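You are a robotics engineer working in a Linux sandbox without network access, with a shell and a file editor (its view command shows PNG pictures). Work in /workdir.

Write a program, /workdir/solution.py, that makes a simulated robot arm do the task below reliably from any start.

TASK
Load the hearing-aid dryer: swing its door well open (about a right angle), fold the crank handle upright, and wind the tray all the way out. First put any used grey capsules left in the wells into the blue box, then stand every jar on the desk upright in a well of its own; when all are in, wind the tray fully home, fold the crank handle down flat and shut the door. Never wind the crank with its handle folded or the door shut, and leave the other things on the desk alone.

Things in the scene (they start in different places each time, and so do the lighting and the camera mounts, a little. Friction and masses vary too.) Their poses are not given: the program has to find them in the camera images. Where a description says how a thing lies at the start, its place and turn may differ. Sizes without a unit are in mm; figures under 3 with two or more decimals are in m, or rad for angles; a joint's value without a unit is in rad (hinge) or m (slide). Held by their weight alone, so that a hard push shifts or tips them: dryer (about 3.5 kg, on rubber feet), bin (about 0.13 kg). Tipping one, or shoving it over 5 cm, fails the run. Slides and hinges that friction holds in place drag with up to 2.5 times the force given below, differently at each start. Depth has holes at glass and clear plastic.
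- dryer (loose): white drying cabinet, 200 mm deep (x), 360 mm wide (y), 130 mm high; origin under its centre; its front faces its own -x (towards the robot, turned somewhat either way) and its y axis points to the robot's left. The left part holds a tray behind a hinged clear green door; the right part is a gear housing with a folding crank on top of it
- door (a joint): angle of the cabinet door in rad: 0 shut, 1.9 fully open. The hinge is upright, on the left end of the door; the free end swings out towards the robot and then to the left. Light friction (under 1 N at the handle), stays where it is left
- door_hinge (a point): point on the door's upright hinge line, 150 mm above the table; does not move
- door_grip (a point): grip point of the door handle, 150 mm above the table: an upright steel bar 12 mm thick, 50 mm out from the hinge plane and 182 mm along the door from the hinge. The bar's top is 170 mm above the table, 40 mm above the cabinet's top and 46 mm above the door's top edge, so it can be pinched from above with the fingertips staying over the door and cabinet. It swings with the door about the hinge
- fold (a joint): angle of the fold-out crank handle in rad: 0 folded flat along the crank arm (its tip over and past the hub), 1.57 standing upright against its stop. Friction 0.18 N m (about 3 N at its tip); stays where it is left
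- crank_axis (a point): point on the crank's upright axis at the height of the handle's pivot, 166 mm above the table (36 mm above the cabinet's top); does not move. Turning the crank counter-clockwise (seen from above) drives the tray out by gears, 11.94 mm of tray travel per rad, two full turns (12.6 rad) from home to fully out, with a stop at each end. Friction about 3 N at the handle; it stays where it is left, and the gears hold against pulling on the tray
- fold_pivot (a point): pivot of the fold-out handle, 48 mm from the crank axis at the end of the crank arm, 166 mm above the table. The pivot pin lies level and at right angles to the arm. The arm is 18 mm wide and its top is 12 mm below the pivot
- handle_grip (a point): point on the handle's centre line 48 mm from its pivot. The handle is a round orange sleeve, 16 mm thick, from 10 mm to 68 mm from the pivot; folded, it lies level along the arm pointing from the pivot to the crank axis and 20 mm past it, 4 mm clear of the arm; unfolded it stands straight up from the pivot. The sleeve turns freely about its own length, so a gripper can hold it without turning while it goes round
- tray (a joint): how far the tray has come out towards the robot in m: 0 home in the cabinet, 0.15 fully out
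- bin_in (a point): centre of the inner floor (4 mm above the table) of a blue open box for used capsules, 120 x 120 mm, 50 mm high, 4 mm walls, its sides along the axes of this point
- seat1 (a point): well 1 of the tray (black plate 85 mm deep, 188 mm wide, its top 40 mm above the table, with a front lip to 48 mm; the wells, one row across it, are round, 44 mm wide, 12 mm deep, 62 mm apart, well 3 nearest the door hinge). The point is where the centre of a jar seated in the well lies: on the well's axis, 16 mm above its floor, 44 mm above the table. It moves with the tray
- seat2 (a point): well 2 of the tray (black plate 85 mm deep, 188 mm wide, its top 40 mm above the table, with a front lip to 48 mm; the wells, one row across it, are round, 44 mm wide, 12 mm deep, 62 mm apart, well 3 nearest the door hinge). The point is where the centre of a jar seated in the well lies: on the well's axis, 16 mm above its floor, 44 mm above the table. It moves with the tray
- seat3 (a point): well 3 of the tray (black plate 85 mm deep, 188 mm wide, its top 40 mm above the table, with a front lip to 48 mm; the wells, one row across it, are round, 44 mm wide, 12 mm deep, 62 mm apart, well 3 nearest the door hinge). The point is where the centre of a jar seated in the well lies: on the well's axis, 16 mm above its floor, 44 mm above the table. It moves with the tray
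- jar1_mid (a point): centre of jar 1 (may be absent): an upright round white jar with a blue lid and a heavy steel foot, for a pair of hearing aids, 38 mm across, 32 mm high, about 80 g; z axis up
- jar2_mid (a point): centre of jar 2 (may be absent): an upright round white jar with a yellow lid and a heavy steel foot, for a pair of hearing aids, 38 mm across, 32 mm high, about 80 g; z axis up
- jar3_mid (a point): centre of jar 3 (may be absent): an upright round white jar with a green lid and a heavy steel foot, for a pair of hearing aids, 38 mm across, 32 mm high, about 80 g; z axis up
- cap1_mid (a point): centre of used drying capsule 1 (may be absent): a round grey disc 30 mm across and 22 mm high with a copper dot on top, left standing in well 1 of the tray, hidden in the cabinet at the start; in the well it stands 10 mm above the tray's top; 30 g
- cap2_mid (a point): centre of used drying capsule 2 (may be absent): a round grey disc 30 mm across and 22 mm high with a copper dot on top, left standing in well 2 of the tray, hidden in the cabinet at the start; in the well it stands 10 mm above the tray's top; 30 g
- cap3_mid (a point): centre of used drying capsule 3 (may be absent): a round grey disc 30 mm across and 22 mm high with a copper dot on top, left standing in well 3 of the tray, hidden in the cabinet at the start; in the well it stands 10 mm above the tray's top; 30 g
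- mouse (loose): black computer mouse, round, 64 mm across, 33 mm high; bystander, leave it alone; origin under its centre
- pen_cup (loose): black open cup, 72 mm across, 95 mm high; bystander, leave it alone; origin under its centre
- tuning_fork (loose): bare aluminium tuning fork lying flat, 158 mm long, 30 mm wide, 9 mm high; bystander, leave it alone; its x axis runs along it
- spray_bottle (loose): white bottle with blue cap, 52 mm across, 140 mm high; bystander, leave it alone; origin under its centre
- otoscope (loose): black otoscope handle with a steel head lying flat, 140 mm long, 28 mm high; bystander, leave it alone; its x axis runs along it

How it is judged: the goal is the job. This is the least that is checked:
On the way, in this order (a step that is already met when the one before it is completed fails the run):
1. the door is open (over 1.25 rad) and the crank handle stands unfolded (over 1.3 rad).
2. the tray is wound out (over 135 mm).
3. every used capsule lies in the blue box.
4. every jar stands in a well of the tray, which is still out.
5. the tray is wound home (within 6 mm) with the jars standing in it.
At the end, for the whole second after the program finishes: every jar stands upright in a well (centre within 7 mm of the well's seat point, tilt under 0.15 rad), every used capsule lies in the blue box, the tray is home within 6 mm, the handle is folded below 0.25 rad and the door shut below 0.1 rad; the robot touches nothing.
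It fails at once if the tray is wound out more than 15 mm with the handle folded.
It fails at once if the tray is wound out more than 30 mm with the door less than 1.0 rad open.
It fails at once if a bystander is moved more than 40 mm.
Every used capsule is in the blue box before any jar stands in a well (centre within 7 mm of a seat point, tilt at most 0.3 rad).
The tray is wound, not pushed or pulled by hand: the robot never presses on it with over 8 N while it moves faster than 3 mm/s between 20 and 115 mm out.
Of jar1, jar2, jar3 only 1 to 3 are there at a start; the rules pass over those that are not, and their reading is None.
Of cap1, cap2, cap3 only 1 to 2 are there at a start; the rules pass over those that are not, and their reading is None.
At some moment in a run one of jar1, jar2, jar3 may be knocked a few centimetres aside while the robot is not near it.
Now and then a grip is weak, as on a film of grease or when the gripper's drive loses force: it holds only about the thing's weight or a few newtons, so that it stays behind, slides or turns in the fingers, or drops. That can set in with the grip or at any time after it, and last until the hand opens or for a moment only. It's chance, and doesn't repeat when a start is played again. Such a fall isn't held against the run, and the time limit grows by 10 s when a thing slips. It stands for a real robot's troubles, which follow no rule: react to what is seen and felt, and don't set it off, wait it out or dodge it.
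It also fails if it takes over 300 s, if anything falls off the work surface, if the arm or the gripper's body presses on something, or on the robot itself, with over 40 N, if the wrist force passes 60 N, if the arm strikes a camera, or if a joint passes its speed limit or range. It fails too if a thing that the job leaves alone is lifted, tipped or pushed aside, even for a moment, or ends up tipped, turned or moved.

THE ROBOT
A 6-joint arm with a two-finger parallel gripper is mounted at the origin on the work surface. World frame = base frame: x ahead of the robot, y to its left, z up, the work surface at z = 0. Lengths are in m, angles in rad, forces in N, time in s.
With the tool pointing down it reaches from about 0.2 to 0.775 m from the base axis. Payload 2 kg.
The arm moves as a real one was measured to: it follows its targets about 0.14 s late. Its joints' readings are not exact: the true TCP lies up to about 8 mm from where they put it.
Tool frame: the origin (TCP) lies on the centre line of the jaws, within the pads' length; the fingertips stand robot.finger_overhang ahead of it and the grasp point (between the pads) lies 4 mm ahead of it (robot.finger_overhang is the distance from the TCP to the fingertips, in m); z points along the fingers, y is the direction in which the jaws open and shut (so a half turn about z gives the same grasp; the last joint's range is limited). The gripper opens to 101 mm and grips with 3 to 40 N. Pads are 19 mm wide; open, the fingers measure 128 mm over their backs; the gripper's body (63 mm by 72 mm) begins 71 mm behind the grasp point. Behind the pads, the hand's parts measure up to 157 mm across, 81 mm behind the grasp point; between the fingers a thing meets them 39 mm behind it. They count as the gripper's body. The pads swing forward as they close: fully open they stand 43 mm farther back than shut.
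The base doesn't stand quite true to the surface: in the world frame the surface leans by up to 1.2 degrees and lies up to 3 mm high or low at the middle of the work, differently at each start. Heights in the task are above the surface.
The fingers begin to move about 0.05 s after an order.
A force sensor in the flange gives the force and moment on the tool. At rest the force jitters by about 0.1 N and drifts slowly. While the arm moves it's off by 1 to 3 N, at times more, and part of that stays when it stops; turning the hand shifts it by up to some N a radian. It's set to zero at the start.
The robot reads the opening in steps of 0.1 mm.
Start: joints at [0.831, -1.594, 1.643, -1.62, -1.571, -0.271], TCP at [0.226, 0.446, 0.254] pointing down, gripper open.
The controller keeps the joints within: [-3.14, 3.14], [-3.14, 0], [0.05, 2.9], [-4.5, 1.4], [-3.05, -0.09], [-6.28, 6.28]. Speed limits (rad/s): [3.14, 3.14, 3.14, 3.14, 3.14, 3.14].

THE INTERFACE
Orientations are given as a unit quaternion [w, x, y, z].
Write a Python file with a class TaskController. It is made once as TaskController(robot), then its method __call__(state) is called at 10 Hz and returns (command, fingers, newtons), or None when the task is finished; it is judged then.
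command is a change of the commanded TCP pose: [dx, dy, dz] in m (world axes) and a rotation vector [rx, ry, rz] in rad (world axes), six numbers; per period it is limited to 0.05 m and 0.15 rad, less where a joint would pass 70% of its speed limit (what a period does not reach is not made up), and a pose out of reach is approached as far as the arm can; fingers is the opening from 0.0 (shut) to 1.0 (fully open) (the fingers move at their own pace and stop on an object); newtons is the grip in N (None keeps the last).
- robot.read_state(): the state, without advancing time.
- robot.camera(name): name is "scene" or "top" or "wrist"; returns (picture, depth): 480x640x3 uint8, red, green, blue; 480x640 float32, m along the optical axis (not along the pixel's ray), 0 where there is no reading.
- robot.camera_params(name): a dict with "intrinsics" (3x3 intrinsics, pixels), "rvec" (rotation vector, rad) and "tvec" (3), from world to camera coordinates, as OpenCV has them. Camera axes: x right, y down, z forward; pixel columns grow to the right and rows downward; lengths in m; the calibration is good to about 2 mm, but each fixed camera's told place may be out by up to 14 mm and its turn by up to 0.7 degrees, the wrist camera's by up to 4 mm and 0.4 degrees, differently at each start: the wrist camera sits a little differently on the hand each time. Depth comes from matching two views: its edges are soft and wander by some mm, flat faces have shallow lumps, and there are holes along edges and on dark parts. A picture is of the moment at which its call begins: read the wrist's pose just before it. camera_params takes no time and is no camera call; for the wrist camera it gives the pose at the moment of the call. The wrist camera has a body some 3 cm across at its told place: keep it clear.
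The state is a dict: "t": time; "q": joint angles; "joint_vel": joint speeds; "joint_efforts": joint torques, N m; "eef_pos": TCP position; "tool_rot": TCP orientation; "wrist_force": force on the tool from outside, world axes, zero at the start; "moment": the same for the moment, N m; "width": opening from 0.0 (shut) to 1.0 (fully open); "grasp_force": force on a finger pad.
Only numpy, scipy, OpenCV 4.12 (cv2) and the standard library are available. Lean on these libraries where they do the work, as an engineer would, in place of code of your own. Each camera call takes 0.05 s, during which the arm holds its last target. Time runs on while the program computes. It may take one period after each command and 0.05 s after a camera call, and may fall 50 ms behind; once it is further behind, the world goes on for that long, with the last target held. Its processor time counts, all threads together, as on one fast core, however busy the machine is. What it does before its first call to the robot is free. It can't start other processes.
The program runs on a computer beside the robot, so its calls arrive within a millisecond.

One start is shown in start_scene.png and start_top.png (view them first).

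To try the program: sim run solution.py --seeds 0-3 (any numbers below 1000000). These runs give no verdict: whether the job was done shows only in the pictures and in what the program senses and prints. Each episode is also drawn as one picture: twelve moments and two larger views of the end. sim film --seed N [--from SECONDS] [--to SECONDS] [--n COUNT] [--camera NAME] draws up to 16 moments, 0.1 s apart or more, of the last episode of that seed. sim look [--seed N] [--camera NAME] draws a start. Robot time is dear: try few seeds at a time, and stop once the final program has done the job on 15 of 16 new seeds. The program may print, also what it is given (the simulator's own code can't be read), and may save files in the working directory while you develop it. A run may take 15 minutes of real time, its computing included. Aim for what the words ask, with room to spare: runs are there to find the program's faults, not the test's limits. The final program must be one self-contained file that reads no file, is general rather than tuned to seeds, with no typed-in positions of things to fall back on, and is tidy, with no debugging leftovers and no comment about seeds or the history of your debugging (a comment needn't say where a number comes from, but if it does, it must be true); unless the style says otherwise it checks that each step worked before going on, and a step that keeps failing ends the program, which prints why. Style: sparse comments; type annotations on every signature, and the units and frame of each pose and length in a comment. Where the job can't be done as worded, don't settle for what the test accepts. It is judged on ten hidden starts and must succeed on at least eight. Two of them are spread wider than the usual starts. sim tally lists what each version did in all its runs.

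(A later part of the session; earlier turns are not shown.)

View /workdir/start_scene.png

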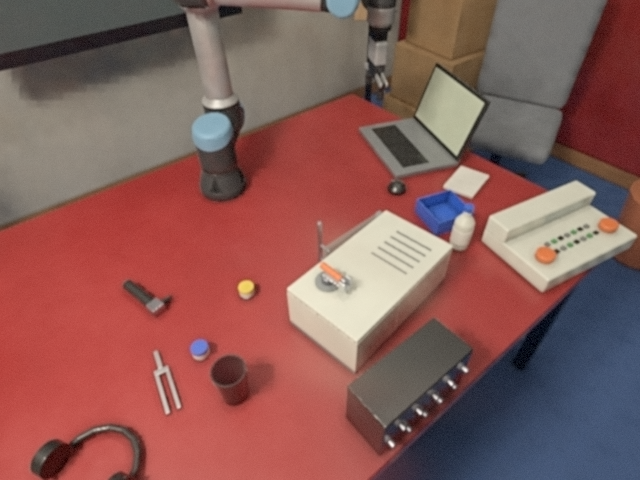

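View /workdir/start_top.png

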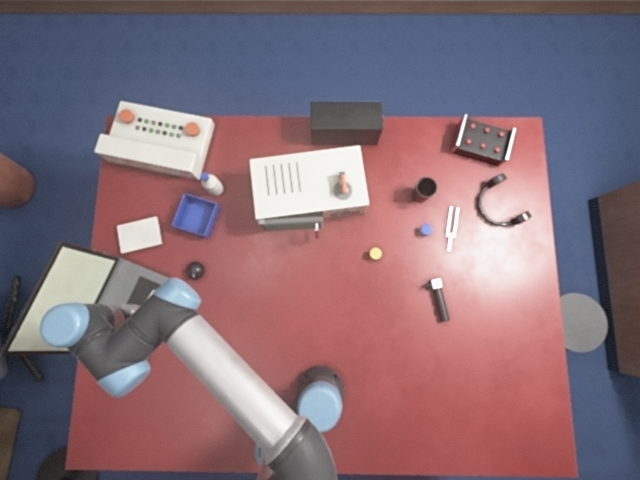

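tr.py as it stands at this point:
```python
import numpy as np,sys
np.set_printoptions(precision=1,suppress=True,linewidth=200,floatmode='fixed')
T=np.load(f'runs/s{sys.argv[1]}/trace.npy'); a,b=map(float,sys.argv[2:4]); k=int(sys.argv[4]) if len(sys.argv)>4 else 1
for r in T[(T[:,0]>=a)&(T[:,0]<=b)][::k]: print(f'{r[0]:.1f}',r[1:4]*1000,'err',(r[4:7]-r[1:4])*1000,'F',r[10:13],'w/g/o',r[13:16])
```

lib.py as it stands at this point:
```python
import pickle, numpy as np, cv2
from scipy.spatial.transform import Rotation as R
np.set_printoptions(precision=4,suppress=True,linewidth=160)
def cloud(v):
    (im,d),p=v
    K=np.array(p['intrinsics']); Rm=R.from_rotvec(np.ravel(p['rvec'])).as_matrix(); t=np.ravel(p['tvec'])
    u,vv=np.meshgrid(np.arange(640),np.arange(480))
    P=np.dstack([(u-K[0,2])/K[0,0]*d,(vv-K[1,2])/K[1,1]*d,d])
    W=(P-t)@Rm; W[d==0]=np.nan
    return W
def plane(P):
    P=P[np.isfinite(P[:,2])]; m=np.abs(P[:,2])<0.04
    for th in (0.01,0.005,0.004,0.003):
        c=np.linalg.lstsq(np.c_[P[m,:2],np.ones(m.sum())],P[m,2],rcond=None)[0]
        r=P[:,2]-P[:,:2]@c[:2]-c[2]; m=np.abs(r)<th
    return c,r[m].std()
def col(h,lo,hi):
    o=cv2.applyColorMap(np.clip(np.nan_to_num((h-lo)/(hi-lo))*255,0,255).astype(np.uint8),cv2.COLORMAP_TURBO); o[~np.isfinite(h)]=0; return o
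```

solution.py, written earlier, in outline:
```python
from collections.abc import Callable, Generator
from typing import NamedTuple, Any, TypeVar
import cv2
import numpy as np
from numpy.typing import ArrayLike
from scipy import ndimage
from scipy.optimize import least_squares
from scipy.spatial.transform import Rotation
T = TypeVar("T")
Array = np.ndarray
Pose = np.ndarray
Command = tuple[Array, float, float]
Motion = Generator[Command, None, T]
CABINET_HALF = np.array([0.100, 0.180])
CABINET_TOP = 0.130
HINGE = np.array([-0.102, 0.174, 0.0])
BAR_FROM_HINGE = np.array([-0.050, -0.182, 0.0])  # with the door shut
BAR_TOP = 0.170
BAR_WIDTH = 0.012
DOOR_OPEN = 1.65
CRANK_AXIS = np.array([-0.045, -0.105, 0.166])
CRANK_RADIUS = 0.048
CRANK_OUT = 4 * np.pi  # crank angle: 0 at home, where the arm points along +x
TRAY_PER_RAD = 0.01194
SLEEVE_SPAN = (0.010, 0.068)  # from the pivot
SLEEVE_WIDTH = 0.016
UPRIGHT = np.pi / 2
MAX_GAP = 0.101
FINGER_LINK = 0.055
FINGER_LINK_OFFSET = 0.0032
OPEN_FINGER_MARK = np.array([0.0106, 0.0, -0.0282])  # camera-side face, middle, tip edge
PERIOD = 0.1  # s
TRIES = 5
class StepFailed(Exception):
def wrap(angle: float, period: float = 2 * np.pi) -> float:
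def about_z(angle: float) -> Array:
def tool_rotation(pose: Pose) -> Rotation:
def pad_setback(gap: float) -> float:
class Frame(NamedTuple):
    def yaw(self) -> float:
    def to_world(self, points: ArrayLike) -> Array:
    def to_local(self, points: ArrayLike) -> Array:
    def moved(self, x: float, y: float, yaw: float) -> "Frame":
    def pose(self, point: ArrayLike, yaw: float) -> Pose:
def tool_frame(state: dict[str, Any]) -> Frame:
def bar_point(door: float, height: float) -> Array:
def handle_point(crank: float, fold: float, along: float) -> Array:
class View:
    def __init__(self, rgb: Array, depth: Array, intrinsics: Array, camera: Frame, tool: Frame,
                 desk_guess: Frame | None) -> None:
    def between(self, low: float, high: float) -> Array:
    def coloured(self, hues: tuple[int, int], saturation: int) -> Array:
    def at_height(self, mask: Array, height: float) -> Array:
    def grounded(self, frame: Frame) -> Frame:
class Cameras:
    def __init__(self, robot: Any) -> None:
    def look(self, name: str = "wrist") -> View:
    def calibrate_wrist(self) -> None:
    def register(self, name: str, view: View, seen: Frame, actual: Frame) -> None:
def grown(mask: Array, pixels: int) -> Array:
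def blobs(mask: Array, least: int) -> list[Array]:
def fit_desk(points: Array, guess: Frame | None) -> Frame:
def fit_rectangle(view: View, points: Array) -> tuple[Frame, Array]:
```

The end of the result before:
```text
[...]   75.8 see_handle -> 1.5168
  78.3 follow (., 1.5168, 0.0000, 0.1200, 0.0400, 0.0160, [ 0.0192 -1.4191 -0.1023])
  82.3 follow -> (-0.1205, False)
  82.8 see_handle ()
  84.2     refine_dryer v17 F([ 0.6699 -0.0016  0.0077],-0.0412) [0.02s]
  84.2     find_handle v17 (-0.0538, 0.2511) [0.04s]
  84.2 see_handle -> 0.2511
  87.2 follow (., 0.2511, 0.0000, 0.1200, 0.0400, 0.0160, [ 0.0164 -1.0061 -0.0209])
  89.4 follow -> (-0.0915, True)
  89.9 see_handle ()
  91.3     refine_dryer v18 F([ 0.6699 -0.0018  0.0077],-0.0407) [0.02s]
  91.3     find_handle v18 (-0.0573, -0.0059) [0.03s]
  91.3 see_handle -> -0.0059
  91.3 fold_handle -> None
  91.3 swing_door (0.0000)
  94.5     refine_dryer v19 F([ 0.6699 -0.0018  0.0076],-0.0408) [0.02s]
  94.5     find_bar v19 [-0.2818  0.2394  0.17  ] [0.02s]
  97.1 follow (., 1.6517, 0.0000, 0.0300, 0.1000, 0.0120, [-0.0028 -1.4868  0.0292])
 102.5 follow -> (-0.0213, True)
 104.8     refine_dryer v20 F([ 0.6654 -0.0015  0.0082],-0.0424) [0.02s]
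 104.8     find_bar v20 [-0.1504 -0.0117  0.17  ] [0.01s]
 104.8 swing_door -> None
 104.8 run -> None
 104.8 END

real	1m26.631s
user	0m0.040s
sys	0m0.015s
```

```bash
cd /workdir; python3 tr.py 3 8.4 13 3; echo; python3 tr.py 3 21 25.5 1; echo; python3 tr.py 3 29 32 1; echo;  python3 tr.py 3 36.6 47 3; python3 tr.py 3 47 49.2;echo; python3 tr.py 3 72.5 74; echo; python3 tr.py 3 78 83 2; echo; python3 tr.py 3 87 90 2; echo; python3 tr.py 3 101 103 2
cat > mv.py <<'E'
import sys,pickle,numpy as np,cv2
from solution import *
from lib import col
def load(s,i):
    rgb,d,K,cam,tool,desk,dr=pickle.load(open(f'runs/s{s}/v{i}.pkl','rb'))
    return View(rgb,d,K,Frame(*cam),Frame(*tool),None if desk is None else Frame(*desk)),(Frame(*dr) if dr else None)
if __name__=='__main__':
    a=sys.argv[1:]; hi=None
    if a[0].startswith('h'): hi=float(a.pop(0)[1:])
    t=[]
    for x in a:
        v,_=load(*x.split(':')); im=v.rgb[...,::-1].copy(); cv2.putText(im,x,(5,470),0,0.7,(255,255,255),2); t.append(im)
        if hi: t.append(col(v.height,0,hi))
    n=4 if hi and len(t)>4 else (2 if len(t)<=4 else 3)
    t+= [t[0]*0]*(-len(t)%n)
    cv2.imwrite('o.png',np.vstack([np.hstack(t[i:i+n]) for i in range(0,len(t),n)]))
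E
python3 mv.py h0.07 3:10 3:11 3:12 3:9
```

View /workdir/o.png

View /workdir/pics/film_13_3.png

```text
8.4 [503.2  -3.9 165.7] err [-0.0  0.0 -0.0] F [-0.2 -0.1  0.0] w/g/o [34.0  0.0 34.0]
8.7 [503.3  -3.9 165.8] err [-0.1  0.0 -0.1] F [-0.5 -0.1  1.4] w/g/o [11.1 14.0  0.0]
9.0 [502.4  -3.6 165.8] err [-2.5  0.9 -0.2] F [ 1.5 -0.6  0.8] w/g/o [11.1 13.9  0.0]
9.3 [493.3  -0.2 165.5] err [-6.8  2.8 -0.3] F [ 0.9 -0.7  1.5] w/g/o [11.1 13.9  0.0]
9.6 [474.8   8.5 165.1] err [-10.7   5.9  -0.5] F [ 1.0 -1.1  2.5] w/g/o [11.1 14.1  0.0]
9.9 [450.7  24.0 164.6] err [-10.7   8.1  -0.6] F [ 1.8 -0.8  3.1] w/g/o [11.1 14.1  0.0]
10.2 [428.4  43.8 164.2] err [-9.4  9.6 -0.6] F [2.5 0.5 3.0] w/g/o [11.1 14.1  0.0]
10.5 [409.6  67.1 163.9] err [-7.9 10.8 -0.6] F [3.3 0.6 3.1] w/g/o [11.1 14.1  0.0]
10.8 [394.8  93.0 163.7] err [-6.2 11.9 -0.6] F [4.6 0.5 2.3] w/g/o [11.1 14.1  0.0]
11.1 [384.2 120.9 163.7] err [-4.2 12.7 -0.5] F [ 5.3 -0.7  2.3] w/g/o [11.1 14.1  0.0]
11.4 [378.1 150.2 163.7] err [-2.1 13.2 -0.4] F [ 4.1 -1.6  1.0] w/g/o [11.1 14.1  0.0]
11.7 [376.7 180.1 163.9] err [ 0.1 13.3 -0.3] F [ 2.6 -2.6  2.7] w/g/o [11.1 14.2  0.0]
12.0 [379.9 209.8 164.2] err [ 2.2 13.1 -0.2] F [ 2.7 -2.5  1.2] w/g/o [11.1 14.2  0.0]
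12.3 [385.9 233.3 164.5] err [ 1.7  6.4 -0.1] F [ 2.1 -3.4  1.6] w/g/o [11.1 14.1  0.0]
12.6 [389.7 243.8 164.7] err [ 0.8  2.7 -0.1] F [ 2.1 -3.5  1.0] w/g/o [11.1 14.1  0.0]
12.9 [391.5 248.2 164.8] err [-0.0  0.6 -0.2] F [ 0.8 -2.7  1.4] w/g/o [11.1 14.2  0.0]

21.0 [ 602.4 -103.9  184.6] err [-0.0 -0.0 -0.0] F [ 0.3 -1.1  0.2] w/g/o [38.0  0.0 38.0]
21.1 [ 602.4 -103.9  184.6] err [-0.0 -0.0 -0.0] F [ 0.2 -1.2  0.1] w/g/o [32.9  0.0  0.0]
21.2 [ 602.4 -104.1  184.6] err [ 0.0  0.1 -0.0] F [-1.2 -5.6  0.2] w/g/o [20.4  2.5  0.0]
21.3 [ 602.1 -105.2  184.8] err [ 0.3  1.2 -0.2] F [-3.5 -9.7  1.7] w/g/o [14.7 19.7  0.0]
21.4 [ 602.1 -105.2  184.8] err [ 0.3  1.2 -0.2] F [-3.3 -9.8  1.7] w/g/o [14.7 19.8  0.0]
21.5 [ 602.1 -105.2  184.9] err [0.3 1.0 0.9] F [-2.8 -9.4  0.3] w/g/o [14.7 19.6  0.0]
21.6 [ 602.0 -105.3  185.5] err [0.4 0.8 2.7] F [-0.7 -9.2 -6.5] w/g/o [14.7 19.0  0.0]
21.7 [ 602.0 -105.4  187.0] err [0.8 0.5 4.8] F [  1.6  -8.7 -10.3] w/g/o [14.7 18.7  0.0]
21.8 [ 602.3 -105.6  189.8] err [1.4 0.3 5.8] F [  1.1  -8.1 -11.6] w/g/o [14.7 18.6  0.0]
21.9 [ 602.9 -105.8  193.4] err [1.9 0.1 6.1] F [ -0.2  -6.4 -11.9] w/g/o [14.7 18.7  0.0]
22.0 [ 603.8 -106.0  197.1] err [ 2.4 -0.0  6.2] F [ -1.4  -5.2 -12.0] w/g/o [14.7 18.6  0.0]
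22.1 [ 605.0 -106.2  200.8] err [ 2.8 -0.1  6.1] F [ -3.0  -4.4 -11.2] w/g/o [14.7 18.7  0.0]
22.2 [ 606.4 -106.4  204.5] err [ 3.2 -0.2  6.0] F [ -3.9  -3.5 -10.8] w/g/o [14.7 18.5  0.0]
22.3 [ 608.2 -106.6  208.0] err [ 3.6 -0.3  5.9] F [ -4.9  -2.8 -10.0] w/g/o [14.7 18.1  0.0]
22.4 [ 610.1 -106.9  211.4] err [ 3.9 -0.4  5.7] F [-6.0 -2.2 -9.8] w/g/o [14.7 18.0  0.0]
22.5 [ 612.4 -107.2  214.7] err [ 4.3 -0.4  5.4] F [-6.2 -2.4 -8.8] w/g/o [14.5 17.9  0.0]
22.6 [ 614.8 -107.5  217.9] err [ 4.6 -0.5  5.2] F [-6.8 -2.2 -7.7] w/g/o [14.5 17.8  0.0]
22.7 [ 617.4 -107.8  220.9] err [ 4.9 -0.5  4.9] F [-7.9 -1.4 -6.8] w/g/o [14.4 17.7  0.0]
22.8 [ 620.3 -108.1  223.7] err [ 5.2 -0.6  4.5] F [-8.6 -1.0 -6.3] w/g/o [14.4 17.6  0.0]
22.9 [ 623.3 -108.4  226.3] err [ 5.4 -0.7  4.1] F [-9.6 -0.1 -4.7] w/g/o [14.3 17.5  0.0]
23.0 [ 626.5 -108.8  228.6] err [ 5.6 -0.8  3.7] F [-9.5 -0.0 -3.9] w/g/o [14.3 17.4  0.0]
23.1 [ 629.9 -109.1  230.8] err [ 5.8 -0.8  3.3] F [-11.3   1.5  -2.4] w/g/o [14.2 17.4  0.0]
23.2 [ 633.5 -109.4  232.8] err [ 5.9 -0.9  2.9] F [-10.8   2.0  -0.9] w/g/o [14.2 17.3  0.0]
23.3 [ 637.1 -109.7  234.5] err [ 5.5 -0.9  2.4] F [-10.1   2.3  -0.4] w/g/o [14.1 16.9  0.0]
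23.4 [ 640.3 -110.0  235.8] err [ 4.7 -0.9  1.8] F [-10.5   2.1   0.5] w/g/o [14.1 17.0  0.0]
23.5 [ 643.0 -110.2  236.7] err [ 3.9 -0.8  1.3] F [-10.5   2.8   0.5] w/g/o [14.0 17.0  0.0]
23.6 [ 645.1 -110.3  237.3] err [ 3.2 -0.8  1.1] F [-10.5   3.0   0.8] w/g/o [13.8 16.7  0.0]
23.7 [ 646.7 -110.4  237.8] err [ 2.7 -0.7  0.9] F [-10.8   3.4   1.1] w/g/o [13.7 17.0  0.0]
23.8 [ 647.8 -110.5  238.1] err [ 2.3 -0.6  0.8] F [-10.6   3.5   0.9] w/g/o [13.6 17.0  0.0]
23.9 [ 648.8 -110.5  238.3] err [ 2.1 -0.6  0.7] F [-10.3   3.2   1.0] w/g/o [13.5 17.0  0.0]
24.0 [ 649.6 -110.6  238.5] err [ 2.1 -0.6  0.7] F [-10.4   3.1   0.8] w/g/o [13.5 16.9  0.0]
24.1 [ 650.4 -110.6  238.6] err [ 2.1 -0.5  0.7] F [-10.2   2.7   0.7] w/g/o [13.2 16.7  0.0]
24.2 [ 651.2 -110.6  238.8] err [ 2.1 -0.6  0.6] F [-10.1   2.9   0.5] w/g/o [13.2 16.7  0.0]
24.3 [ 652.0 -110.6  238.9] err [ 2.1 -0.6  0.6] F [-10.8   3.0   1.0] w/g/o [13.2 16.4  0.0]
24.4 [ 652.8 -110.6  239.1] err [ 2.1 -0.6  0.6] F [-10.7   2.9   1.3] w/g/o [13.1 16.4  0.0]
24.5 [ 653.6 -110.7  239.2] err [ 2.0 -0.6  0.5] F [-10.2   2.7   1.5] w/g/o [12.9 15.9  0.0]
24.6 [ 654.4 -110.7  239.3] err [ 2.0 -0.6  0.5] F [-9.9  2.6  2.0] w/g/o [12.7 15.7  0.0]
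24.7 [ 655.3 -110.7  239.4] err [ 2.0 -0.5  0.4] F [-9.4  2.2  1.9] w/g/o [12.4 15.2  0.0]
24.8 [ 656.1 -110.8  239.5] err [ 1.9 -0.5  0.4] F [-9.3  2.2  1.8] w/g/o [12.1 14.8  0.0]
24.9 [ 656.9 -110.8  239.6] err [ 1.9 -0.5  0.3] F [-9.5  2.6  2.3] w/g/o [11.8 14.2  0.0]
25.0 [ 658.5 -111.0  240.1] err [ 0.4 -0.4 -0.1] F [6.8 1.1 3.5] w/g/o [5.3 8.3 0.0]
25.1 [ 659.6 -111.3  240.5] err [-0.7 -0.1 -0.6] F [ 7.0 -0.6  1.8] w/g/o [0.1 3.9 0.0]
25.2 [ 659.5 -111.4  240.4] err [-0.6 -0.0 -0.5] F [ 3.9 -0.7 -0.4] w/g/o [ 5.2  1.9 38.0]
25.3 [ 658.9 -111.3  239.9] err [-0.0 -0.0  0.0] F [-0.0 -0.7 -0.3] w/g/o [17.9  0.0 38.0]
25.4 [ 658.8 -111.3  239.9] err [ 0.0 -0.0  0.0] F [ 0.0 -0.9 -0.3] w/g/o [30.6  0.0 38.0]
25.5 [ 658.8 -111.4  240.0] err [ 0.0  0.0 -0.0] F [-0.0 -1.0 -0.4] w/g/o [38.0  0.0 38.0]

29.1 [ 642.9 -108.9  236.7] err [ 0.0 -0.0  0.0] F [ 0.2 -0.8 -0.2] w/g/o [38.0  0.0 38.0]
29.1 [ 642.9 -108.9  236.7] err [-0.0 -0.0 -0.0] F [ 0.3 -1.1 -0.3] w/g/o [32.9  0.0  0.0]
29.2 [ 642.9 -108.9  236.7] err [ 0.0  0.0 -0.0] F [ 0.3 -0.8 -0.2] w/g/o [20.3  0.0  0.0]
29.4 [ 643.0 -108.8  236.9] err [-0.0 -0.0 -0.2] F [-0.1 -0.8  1.5] w/g/o [14.8 18.8  0.0]
29.4 [ 643.0 -108.8  236.9] err [-0.0 -0.0 -0.2] F [-0.0 -0.7  1.6] w/g/o [14.8 18.8  0.0]
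29.6 [ 643.1 -108.8  236.9] err [ 1.0 -0.2  0.1] F [-0.7 -0.9  1.1] w/g/o [14.8 18.8  0.0]
29.6 [ 643.7 -108.9  236.9] err [ 2.6 -0.4  0.6] F [-4.5 -0.4 -0.0] w/g/o [14.8 18.7  0.0]
29.8 [ 644.8 -109.0  237.0] err [ 3.1 -0.4  0.9] F [-8.8  0.3  0.6] w/g/o [14.8 18.7  0.0]
29.9 [ 646.2 -109.2  237.2] err [ 2.9 -0.4  0.9] F [-9.9  0.8  0.3] w/g/o [14.8 18.6  0.0]
29.9 [ 647.5 -109.3  237.4] err [ 2.5 -0.4  0.9] F [-9.9  0.7 -0.2] w/g/o [14.8 18.6  0.0]
30.1 [ 648.5 -109.4  237.6] err [ 2.2 -0.4  0.8] F [-10.0   0.8  -0.8] w/g/o [14.8 18.5  0.0]
30.1 [ 649.4 -109.4  237.7] err [ 2.2 -0.4  0.8] F [-10.4   0.9  -1.1] w/g/o [14.8 18.5  0.0]
30.2 [ 650.2 -109.5  237.8] err [ 2.2 -0.4  0.8] F [-10.2   1.0  -1.1] w/g/o [14.8 18.4  0.0]
30.4 [ 651.0 -109.6  237.9] err [ 2.2 -0.5  0.8] F [-10.4   0.8  -1.3] w/g/o [14.8 18.4  0.0]
30.4 [ 651.7 -109.7  237.9] err [ 2.2 -0.5  0.8] F [-10.0   0.8  -1.6] w/g/o [14.8 18.4  0.0]
30.6 [ 652.5 -109.7  238.0] err [ 2.2 -0.5  0.8] F [-9.8  0.9 -1.9] w/g/o [14.8 18.4  0.0]
30.6 [ 653.3 -109.8  238.1] err [ 2.2 -0.5  0.8] F [-10.1   1.4  -1.4] w/g/o [14.8 18.4  0.0]
30.8 [ 654.1 -109.9  238.1] err [ 2.2 -0.5  0.8] F [-9.8  1.6 -1.3] w/g/o [14.8 18.4  0.0]
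30.9 [ 654.9 -110.0  238.1] err [ 2.2 -0.5  0.7] F [-10.5   1.7  -1.4] w/g/o [14.8 18.4  0.0]
30.9 [ 655.7 -110.0  238.2] err [ 2.2 -0.5  0.7] F [-10.2   2.1  -1.2] w/g/o [14.8 18.4  0.0]
31.1 [ 656.5 -110.1  238.2] err [ 2.2 -0.5  0.7] F [-10.0   1.8  -1.0] w/g/o [14.8 18.4  0.0]
31.1 [ 657.3 -110.2  238.2] err [ 2.2 -0.6  0.7] F [-10.0   2.0  -1.0] w/g/o [14.8 18.4  0.0]
31.2 [ 658.0 -110.3  238.1] err [ 2.3 -0.6  0.7] F [-12.1   2.4  -0.7] w/g/o [14.8 18.4  0.0]
31.4 [ 658.9 -110.4  238.2] err [ 2.1 -0.5  0.6] F [-10.1   1.4  -1.0] w/g/o [14.8 18.4  0.0]
31.4 [ 659.7 -110.5  238.2] err [ 2.2 -0.5  0.5] F [-11.0   1.3   0.0] w/g/o [14.8 18.5  0.0]
31.6 [ 660.5 -110.6  238.2] err [ 2.2 -0.4  0.5] F [-10.9   1.7   0.2] w/g/o [14.8 18.6  0.0]
31.6 [ 661.3 -110.7  238.2] err [ 2.2 -0.4  0.4] F [-11.7   1.3   1.1] w/g/o [14.8 18.6  0.0]
31.8 [ 662.0 -110.8  238.1] err [ 1.5 -0.3  0.4] F [-11.1   1.0   1.3] w/g/o [14.8 18.7  0.0]
31.9 [ 662.2 -110.9  238.1] err [ 1.2 -0.3  0.4] F [-11.6   1.1   1.3] w/g/o [14.8 18.7  0.0]
31.9 [ 663.1 -111.0  238.4] err [ 0.4 -0.1  0.2] F [ 0.9 -1.3  0.2] w/g/o [19.8  0.0 38.0]

36.6 [ 661.0 -109.6  230.9] err [-0.0 -0.0 -0.0] F [-0.0 -1.1 -0.2] w/g/o [32.9  0.0  0.0]
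37.0 [ 661.0 -109.8  231.1] err [-0.0  0.2 -0.2] F [-0.4 -1.9  1.8] w/g/o [14.7 25.9  0.0]
37.2 [ 661.0 -107.0  231.1] err [-0.1  4.6 -0.2] F [-0.4 -3.8  1.7] w/g/o [14.7 25.9  0.0]
37.5 [659.1 -94.1 231.1] err [-2.3  7.9 -0.1] F [-0.5 -5.0  0.8] w/g/o [14.7 25.8  0.0]
37.9 [651.3 -78.5 231.0] err [-4.9  6.8 -0.2] F [-1.4 -6.6  0.8] w/g/o [14.7 25.9  0.0]
38.1 [638.2 -66.7 230.7] err [-7.0  4.7 -0.3] F [ 0.4 -6.9  0.3] w/g/o [14.7 25.9  0.0]
38.5 [621.6 -60.5 230.3] err [-8.1  1.8 -0.5] F [ 1.8 -6.2  0.3] w/g/o [14.7 25.9  0.0]
38.8 [603.9 -60.6 229.9] err [-8.1 -1.4 -0.6] F [ 3.4 -4.3  0.1] w/g/o [14.7 25.9  0.0]
39.0 [587.6 -67.2 229.4] err [-6.9 -4.4 -0.7] F [ 4.4 -2.0  2.1] w/g/o [14.7 26.0  0.0]
39.4 [574.6 -79.2 229.0] err [-4.8 -6.7 -0.6] F [3.1 0.5 2.8] w/g/o [14.7 26.1  0.0]
39.6 [566.9 -95.1 228.8] err [-1.9 -8.0 -0.4] F [-0.3  3.0  4.4] w/g/o [14.7 26.3  0.0]
40.0 [ 565.3 -112.8  228.8] err [ 1.3 -8.1 -0.1] F [-3.5  1.7  3.5] w/g/o [14.7 26.2  0.0]
40.2 [ 570.1 -130.0  228.9] err [ 4.3 -6.9  0.2] F [-5.1  0.2  1.9] w/g/o [14.7 26.0  0.0]
40.5 [ 580.9 -144.2  229.2] err [ 6.7 -4.7  0.4] F [-5.9 -2.6 -0.8] w/g/o [14.7 25.9  0.0]
40.9 [ 596.1 -153.5  229.5] err [ 8.0 -1.9  0.5] F [-4.3 -3.3 -1.2] w/g/o [14.7 26.0  0.0]
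41.1 [ 613.7 -156.5  230.0] err [8.3 1.3 0.5] F [-2.9 -5.9 -2.7] w/g/o [14.7 26.1  0.0]
41.5 [ 631.2 -152.8  230.4] err [7.3 4.2 0.4] F [-1.5 -7.1 -3.2] w/g/o [14.7 26.1  0.0]
41.8 [ 646.1 -142.9  230.8] err [5.4 6.5 0.2] F [ 0.5 -6.4 -2.2] w/g/o [14.7 26.2  0.0]
42.0 [ 656.2 -128.2  231.1] err [2.7 8.0 0.1] F [ 1.6 -5.6 -1.7] w/g/o [14.7 26.2  0.0]
42.4 [ 660.4 -110.8  231.3] err [-0.4  8.3 -0.1] F [ 3.1 -4.1 -1.6] w/g/o [14.7 26.3  0.0]
42.6 [657.8 -93.0 231.3] err [-3.3  7.5 -0.2] F [ 3.9 -2.6 -0.5] w/g/o [14.7 26.4  0.0]
43.0 [649.0 -77.4 231.1] err [-5.9  5.7 -0.4] F [ 4.9 -0.4 -0.7] w/g/o [14.7 26.5  0.0]
43.2 [635.1 -66.2 230.7] err [-7.6  3.1 -0.5] F [4.7 0.3 1.0] w/g/o [14.7 26.6  0.0]
43.5 [618.1 -61.0 230.3] err [-8.3  0.1 -0.6] F [3.6 1.5 1.6] w/g/o [14.7 26.7  0.0]
43.9 [600.3 -62.4 229.8] err [-7.8 -2.9 -0.6] F [2.6 2.3 3.1] w/g/o [14.7 26.8  0.0]
44.1 [584.3 -70.2 229.4] err [-6.3 -5.5 -0.5] F [1.2 3.1 3.1] w/g/o [14.7 26.8  0.0]
44.5 [572.3 -83.4 229.1] err [-3.9 -7.4 -0.4] F [-0.7  2.5  3.4] w/g/o [14.7 26.8  0.0]
44.8 [ 565.9 -100.0  228.9] err [-1.0 -8.2 -0.2] F [-1.6  2.1  3.3] w/g/o [14.7 26.8  0.0]
45.0 [ 566.0 -117.9  228.9] err [ 2.1 -7.9  0.0] F [-3.4  1.8  1.9] w/g/o [14.7 26.7  0.0]
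45.4 [ 572.5 -134.5  229.0] err [ 5.0 -6.5  0.3] F [-3.9  0.0  0.4] w/g/o [14.7 26.5  0.0]
45.6 [ 584.7 -147.6  229.3] err [ 7.1 -4.1  0.4] F [-4.7 -2.4 -0.3] w/g/o [14.7 26.3  0.0]
46.0 [ 600.8 -155.2  229.6] err [ 8.2 -1.2  0.5] F [-3.6 -3.0 -2.0] w/g/o [14.7 26.2  0.0]
46.2 [ 618.6 -156.4  230.1] err [8.1 1.9 0.5] F [-3.0 -4.0 -2.7] w/g/o [14.7 26.2  0.0]
46.5 [ 635.5 -150.9  230.5] err [7.0 4.7 0.4] F [-1.4 -5.0 -3.4] w/g/o [14.7 26.2  0.0]
46.9 [ 649.3 -139.6  230.9] err [4.8 6.9 0.3] F [ 0.1 -5.1 -2.0] w/g/o [14.7 26.3  0.0]
47.0 [ 655.5 -130.2  231.1] err [2.5 5.9 0.2] F [ 1.1 -4.5 -2.1] w/g/o [14.7 26.3  0.0]
47.1 [ 657.3 -126.2  231.1] err [1.6 4.7 0.2] F [ 1.1 -4.7 -2.5] w/g/o [14.7 26.3  0.0]
47.2 [ 658.5 -123.1  231.2] err [1.0 3.7 0.1] F [ 0.7 -4.4 -1.4] w/g/o [14.7 26.3  0.0]
47.4 [ 659.2 -120.6  231.2] err [0.6 2.9 0.1] F [ 0.7 -4.0 -1.7] w/g/o [14.7 26.3  0.0]
47.5 [ 659.7 -118.8  231.2] err [0.4 2.3 0.1] F [ 0.9 -3.8 -1.2] w/g/o [14.7 26.3  0.0]
47.5 [ 659.9 -117.4  231.2] err [0.3 1.9 0.1] F [ 0.8 -3.9 -1.7] w/g/o [14.7 26.3  0.0]
47.6 [ 660.1 -116.3  231.2] err [0.2 1.6 0.0] F [ 0.6 -4.6 -1.4] w/g/o [14.7 26.3  0.0]
47.8 [ 660.3 -115.5  231.2] err [0.1 1.5 0.0] F [ 0.9 -4.2 -1.1] w/g/o [14.7 26.3  0.0]
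47.9 [ 660.4 -114.6  231.2] err [0.1 1.5 0.0] F [ 1.1 -4.3 -1.2] w/g/o [14.7 26.3  0.0]
48.0 [ 660.5 -113.8  231.2] err [0.1 1.5 0.0] F [ 1.2 -3.9 -1.2] w/g/o [14.7 26.3  0.0]
48.0 [ 660.6 -113.0  231.3] err [0.1 1.5 0.0] F [ 0.7 -4.1 -1.3] w/g/o [14.7 26.3  0.0]
48.1 [ 660.6 -112.2  231.3] err [0.0 1.5 0.0] F [ 0.7 -3.9 -1.1] w/g/o [14.7 26.3  0.0]
48.2 [ 660.7 -111.4  231.3] err [0.0 1.5 0.0] F [ 0.8 -4.2 -1.1] w/g/o [14.7 26.3  0.0]
48.4 [ 660.7 -110.6  231.3] err [-0.0  1.5  0.0] F [ 1.3 -3.7 -1.2] w/g/o [14.7 26.3  0.0]
48.5 [ 660.7 -109.8  231.3] err [-0.0  1.5  0.0] F [ 1.3 -3.4 -1.2] w/g/o [14.7 26.3  0.0]
48.5 [ 660.7 -109.3  231.3] err [-0.0  1.8 -0.0] F [ 1.4 -6.1 -1.3] w/g/o [14.7 26.4  0.0]
48.6 [ 660.7 -108.9  231.3] err [-0.1  2.1 -0.0] F [ 1.2 -8.6 -1.6] w/g/o [14.7 26.5  0.0]
48.8 [ 660.7 -108.4  231.3] err [-0.1  2.5 -0.1] F [  1.3 -10.7  -1.7] w/g/o [14.7 26.6  0.0]
48.9 [ 660.7 -108.0  231.3] err [-0.0  2.1 -0.1] F [  1.9 -12.3  -1.8] w/g/o [14.7 26.7  0.0]
49.0 [ 660.6 -107.9  231.4] err [-0.0  2.0 -0.1] F [  1.8 -13.0  -2.3] w/g/o [14.7 26.7  0.0]
49.0 [ 660.5 -107.2  231.1] err [0.1 1.3 0.2] F [ 0.5 -4.0 -3.9] w/g/o [19.8  1.6 38.0]
49.1 [ 660.6 -106.1  231.2] err [0.0 0.1 0.1] F [ 0.4 -1.3 -0.2] w/g/o [32.4  0.0 38.0]

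72.5 [ 660.8 -107.1  231.3] err [-0.1 -1.5  0.1] F [ 1.5  2.2 -0.6] w/g/o [14.7 26.2  0.0]
72.7 [ 660.8 -107.9  231.3] err [-0.1 -1.5  0.1] F [ 1.5  1.8 -1.1] w/g/o [14.7 26.2  0.0]
72.8 [ 660.8 -108.7  231.3] err [-0.1 -1.5  0.1] F [ 1.1  1.9 -0.9] w/g/o [14.7 26.2  0.0]
72.8 [ 660.8 -109.5  231.3] err [-0.1 -1.5  0.1] F [ 1.3  1.7 -0.6] w/g/o [14.7 26.2  0.0]
73.0 [ 660.8 -110.3  231.3] err [-0.2 -1.5  0.1] F [ 1.0  1.5 -0.8] w/g/o [14.7 26.2  0.0]
73.0 [ 660.7 -110.9  231.3] err [-0.2 -1.7  0.1] F [ 1.8  3.8 -0.7] w/g/o [14.7 26.3  0.0]
73.2 [ 660.7 -111.3  231.3] err [-0.3 -2.1  0.1] F [ 1.7  6.3 -0.5] w/g/o [14.7 26.4  0.0]
73.2 [ 660.7 -111.7  231.3] err [-0.3 -2.5  0.1] F [ 2.2  8.9 -0.2] w/g/o [14.7 26.5  0.0]
73.3 [ 660.7 -111.8  231.3] err [-0.1 -0.2  0.1] F [1.8 8.9 0.1] w/g/o [14.7 26.6  0.0]
73.5 [ 660.7 -111.2  231.3] err [-0.1 -0.7  0.1] F [ 1.7  5.8 -0.8] w/g/o [14.7 26.5  0.0]
73.5 [ 660.7 -111.0  231.3] err [-0.2 -0.9  0.1] F [ 1.8  4.6 -0.7] w/g/o [14.7 26.4  0.0]
73.7 [ 660.6 -111.4  231.2] err [-0.0 -0.6  0.2] F [ 0.1 -1.3 -0.2] w/g/o [19.7  0.0 38.0]
73.8 [ 660.6 -111.9  231.4] err [-0.0 -0.0  0.0] F [-0.1 -0.9 -0.2] w/g/o [32.4  0.0 38.0]
73.8 [ 660.6 -112.0  231.4] err [-0.0 -0.0  0.0] F [ 0.2 -0.8 -0.3] w/g/o [38.0  0.0 38.0]
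74.0 [ 660.5 -112.0  231.9] err [-0.1 -0.0  4.3] F [ 0.3 -1.1 -0.7] w/g/o [38.0  0.0 38.0]

78.0 [ 657.8 -109.7  238.7] err [-0.0  0.0 -0.0] F [-0.1 -1.4 -0.3] w/g/o [32.9  0.0  0.0]
78.2 [ 657.8 -109.8  238.9] err [-0.0  0.2 -0.2] F [-0.4 -2.2  1.5] w/g/o [14.8 18.9  0.0]
78.5 [ 657.7 -109.9  238.9] err [-1.1  0.3 -0.3] F [ 0.4 -2.2  1.4] w/g/o [14.8 18.9  0.0]
78.7 [ 655.6 -109.7  238.9] err [-4.9  0.6 -1.3] F [ 9.1 -3.2  1.5] w/g/o [14.8 18.9  0.0]
78.8 [ 649.3 -109.3  238.0] err [-6.2  0.8 -2.6] F [10.1 -3.7  6.0] w/g/o [14.8 19.4  0.0]
79.0 [ 641.9 -108.9  236.0] err [-6.2  0.9 -3.7] F [ 9.2 -3.8 11.0] w/g/o [14.8 20.3  0.0]
79.2 [ 634.8 -108.5  233.0] err [-5.9  0.9 -4.6] F [ 7.4 -3.6 14.3] w/g/o [14.8 21.4  0.0]
79.5 [ 628.0 -108.2  229.0] err [-5.5  1.0 -5.4] F [ 4.5 -4.3 17.4] w/g/o [14.8 22.5  0.0]
79.7 [ 621.6 -107.9  224.1] err [-4.8  1.0 -5.9] F [-0.1 -4.7 19.2] w/g/o [14.8 22.9  0.0]
79.8 [ 615.7 -107.7  218.3] err [-4.0  1.0 -6.3] F [-3.1 -4.4 20.8] w/g/o [14.8 23.3  0.0]
80.0 [ 610.7 -107.5  211.8] err [-3.2  1.0 -6.5] F [-6.6 -4.3 20.9] w/g/o [14.8 23.9  0.0]
80.2 [ 606.5 -107.4  204.8] err [-2.1  1.0 -6.2] F [-10.0  -4.0  19.4] w/g/o [14.8 24.7  0.0]
80.5 [ 603.6 -107.3  198.6] err [-1.1  0.8 -4.4] F [-10.9  -3.9  18.1] w/g/o [14.8 25.3  0.0]
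80.7 [ 601.9 -107.3  194.8] err [-0.7  0.7 -3.0] F [-9.8 -4.4 16.4] w/g/o [14.8 25.6  0.0]
80.8 [ 600.9 -107.4  192.6] err [-0.6  0.6 -2.4] F [-7.5 -3.8 14.1] w/g/o [14.8 25.6  0.0]
81.0 [ 600.2 -107.4  191.0] err [-0.5  0.6 -2.3] F [-6.3 -3.6 13.4] w/g/o [14.8 25.7  0.0]
81.2 [ 599.7 -107.5  189.4] err [-0.4  0.5 -2.2] F [-6.7 -3.2 13.1] w/g/o [14.8 25.8  0.0]
81.5 [ 599.2 -107.5  187.7] err [-0.3  0.5 -2.2] F [-7.0 -2.5 13.7] w/g/o [14.8 26.0  0.0]
81.7 [ 598.7 -107.5  186.1] err [-0.2  0.5 -2.2] F [-7.1 -2.6 13.0] w/g/o [14.8 26.1  0.0]
81.8 [ 598.3 -107.6  184.4] err [-0.1  0.4 -2.1] F [-7.3 -2.3 12.6] w/g/o [14.8 26.3  0.0]
82.0 [ 598.0 -107.6  182.8] err [-0.1  0.4 -2.1] F [-7.9 -2.0 12.6] w/g/o [14.8 26.5  0.0]
82.2 [ 597.7 -107.6  181.1] err [ 0.0  0.4 -2.0] F [-8.6 -2.4 12.9] w/g/o [14.8 26.6  0.0]
82.5 [ 597.4 -107.6  179.5] err [ 0.2  0.4 -1.3] F [-8.9 -1.9 12.7] w/g/o [14.8 26.8  0.0]
82.7 [ 597.6 -107.5  178.8] err [ 0.0  0.2 -0.6] F [-0.1 -1.2  0.1] w/g/o [19.8  0.0 38.0]
82.8 [ 597.6 -107.3  178.2] err [ 0.0  0.0 -0.0] F [ 0.1 -1.4  0.1] w/g/o [38.0  0.0 38.0]

87.0 [ 608.1 -105.3  195.0] err [ 0.1  0.1 -0.0] F [-2.3 -5.8  0.5] w/g/o [20.4  2.5  0.0]
87.2 [ 607.8 -106.5  195.2] err [ 0.4  1.3 -0.2] F [-4.0 -9.3  2.4] w/g/o [14.7 19.7  0.0]
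87.4 [ 607.7 -106.7  194.6] err [-0.5  1.0 -3.0] F [-5.0 -8.4 10.0] w/g/o [14.7 20.5  0.0]
87.6 [ 607.1 -106.9  191.7] err [-0.7  0.9 -3.1] F [-3.9 -7.0 12.0] w/g/o [14.7 20.9  0.0]
87.8 [ 606.6 -107.1  189.3] err [-0.7  0.8 -2.4] F [-1.3 -5.9 11.4] w/g/o [14.7 21.2  0.0]
88.0 [ 606.3 -107.3  187.6] err [-0.6  0.7 -2.3] F [-0.9 -4.9 10.6] w/g/o [14.7 21.4  0.0]
88.2 [ 606.2 -107.4  186.0] err [-0.6  0.6 -2.3] F [-0.7 -4.5 10.5] w/g/o [14.7 21.6  0.0]
88.4 [ 606.1 -107.4  184.4] err [-0.5  0.6 -2.3] F [-1.4 -3.9 10.8] w/g/o [14.7 21.7  0.0]
88.6 [ 606.0 -107.5  182.7] err [-0.4  0.5 -2.2] F [-0.8 -3.4 11.1] w/g/o [14.7 21.9  0.0]
88.8 [ 606.0 -107.5  181.1] err [-0.4  0.5 -2.2] F [-1.4 -3.3 10.6] w/g/o [14.7 22.1  0.0]
89.0 [ 606.1 -107.6  179.5] err [-0.3  0.5 -2.2] F [-1.7 -2.8 10.6] w/g/o [14.7 22.2  0.0]
89.2 [ 606.2 -107.6  178.1] err [-0.3  0.5 -2.4] F [-4.3 -2.4 15.6] w/g/o [14.7 22.9  0.0]
89.4 [ 606.3 -107.7  177.3] err [-0.6  0.5 -0.2] F [-5.9 -2.0 19.2] w/g/o [14.7 23.5  0.0]
89.6 [ 606.1 -107.6  178.1] err [-0.4  0.4 -1.0] F [-1.7 -2.6 10.6] w/g/o [14.7 22.4  0.0]
89.8 [ 605.7 -107.2  177.1] err [ 0.0  0.0 -0.0] F [ 0.1 -1.0 -0.1] w/g/o [32.5  0.0 38.0]
90.0 [ 605.6 -107.1  177.6] err [-0.1 -0.1  4.6] F [ 0.1 -0.8 -0.2] w/g/o [38.0  0.0 38.0]

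101.0 [499.6  -4.1 165.9] err [ 2.0 -0.4  0.2] F [-2.4 -2.6 -0.8] w/g/o [11.1 14.0  0.0]
101.2 [501.9  -5.0 166.0] err [ 1.3 -0.1  0.2] F [-1.9 -1.9 -1.2] w/g/o [11.1 14.0  0.0]
101.4 [503.4  -5.5 166.0] err [ 1.2 -0.1  0.2] F [-2.3 -2.1 -1.2] w/g/o [11.1 14.0  0.0]
101.6 [505.0  -6.0 166.1] err [ 1.2 -0.1  0.2] F [-2.4 -1.8 -1.6] w/g/o [11.1 14.0  0.0]
101.8 [506.5  -6.6 166.1] err [ 1.2 -0.1  0.2] F [-2.1 -2.2 -1.6] w/g/o [11.1 14.0  0.0]
102.0 [508.0  -7.1 166.1] err [ 1.2 -0.0  0.2] F [-2.2 -1.9 -1.3] w/g/o [11.1 14.0  0.0]
102.2 [509.5  -7.5 166.2] err [ 1.2 -0.0  0.1] F [-2.0 -2.0 -1.3] w/g/o [11.1 14.0  0.0]
102.4 [510.4  -7.8 166.1] err [ 1.9 -0.2  0.3] F [-13.1   0.7   6.4] w/g/o [11.1 15.2  0.0]
102.6 [510.2  -7.7 166.2] err [0.0 0.3 0.2] F [-5.3 -1.1  0.5] w/g/o [11.1 14.2  0.0]
102.8 [510.1  -7.5 166.2] err [0.1 0.1 0.1] F [-0.2  0.2  0.1] w/g/o [15.9  0.0 34.0]
103.0 [510.2  -7.4 166.3] err [0.0 0.0 0.0] F [-0.2  0.1 -0.1] w/g/o [34.0  0.0 34.0]
```

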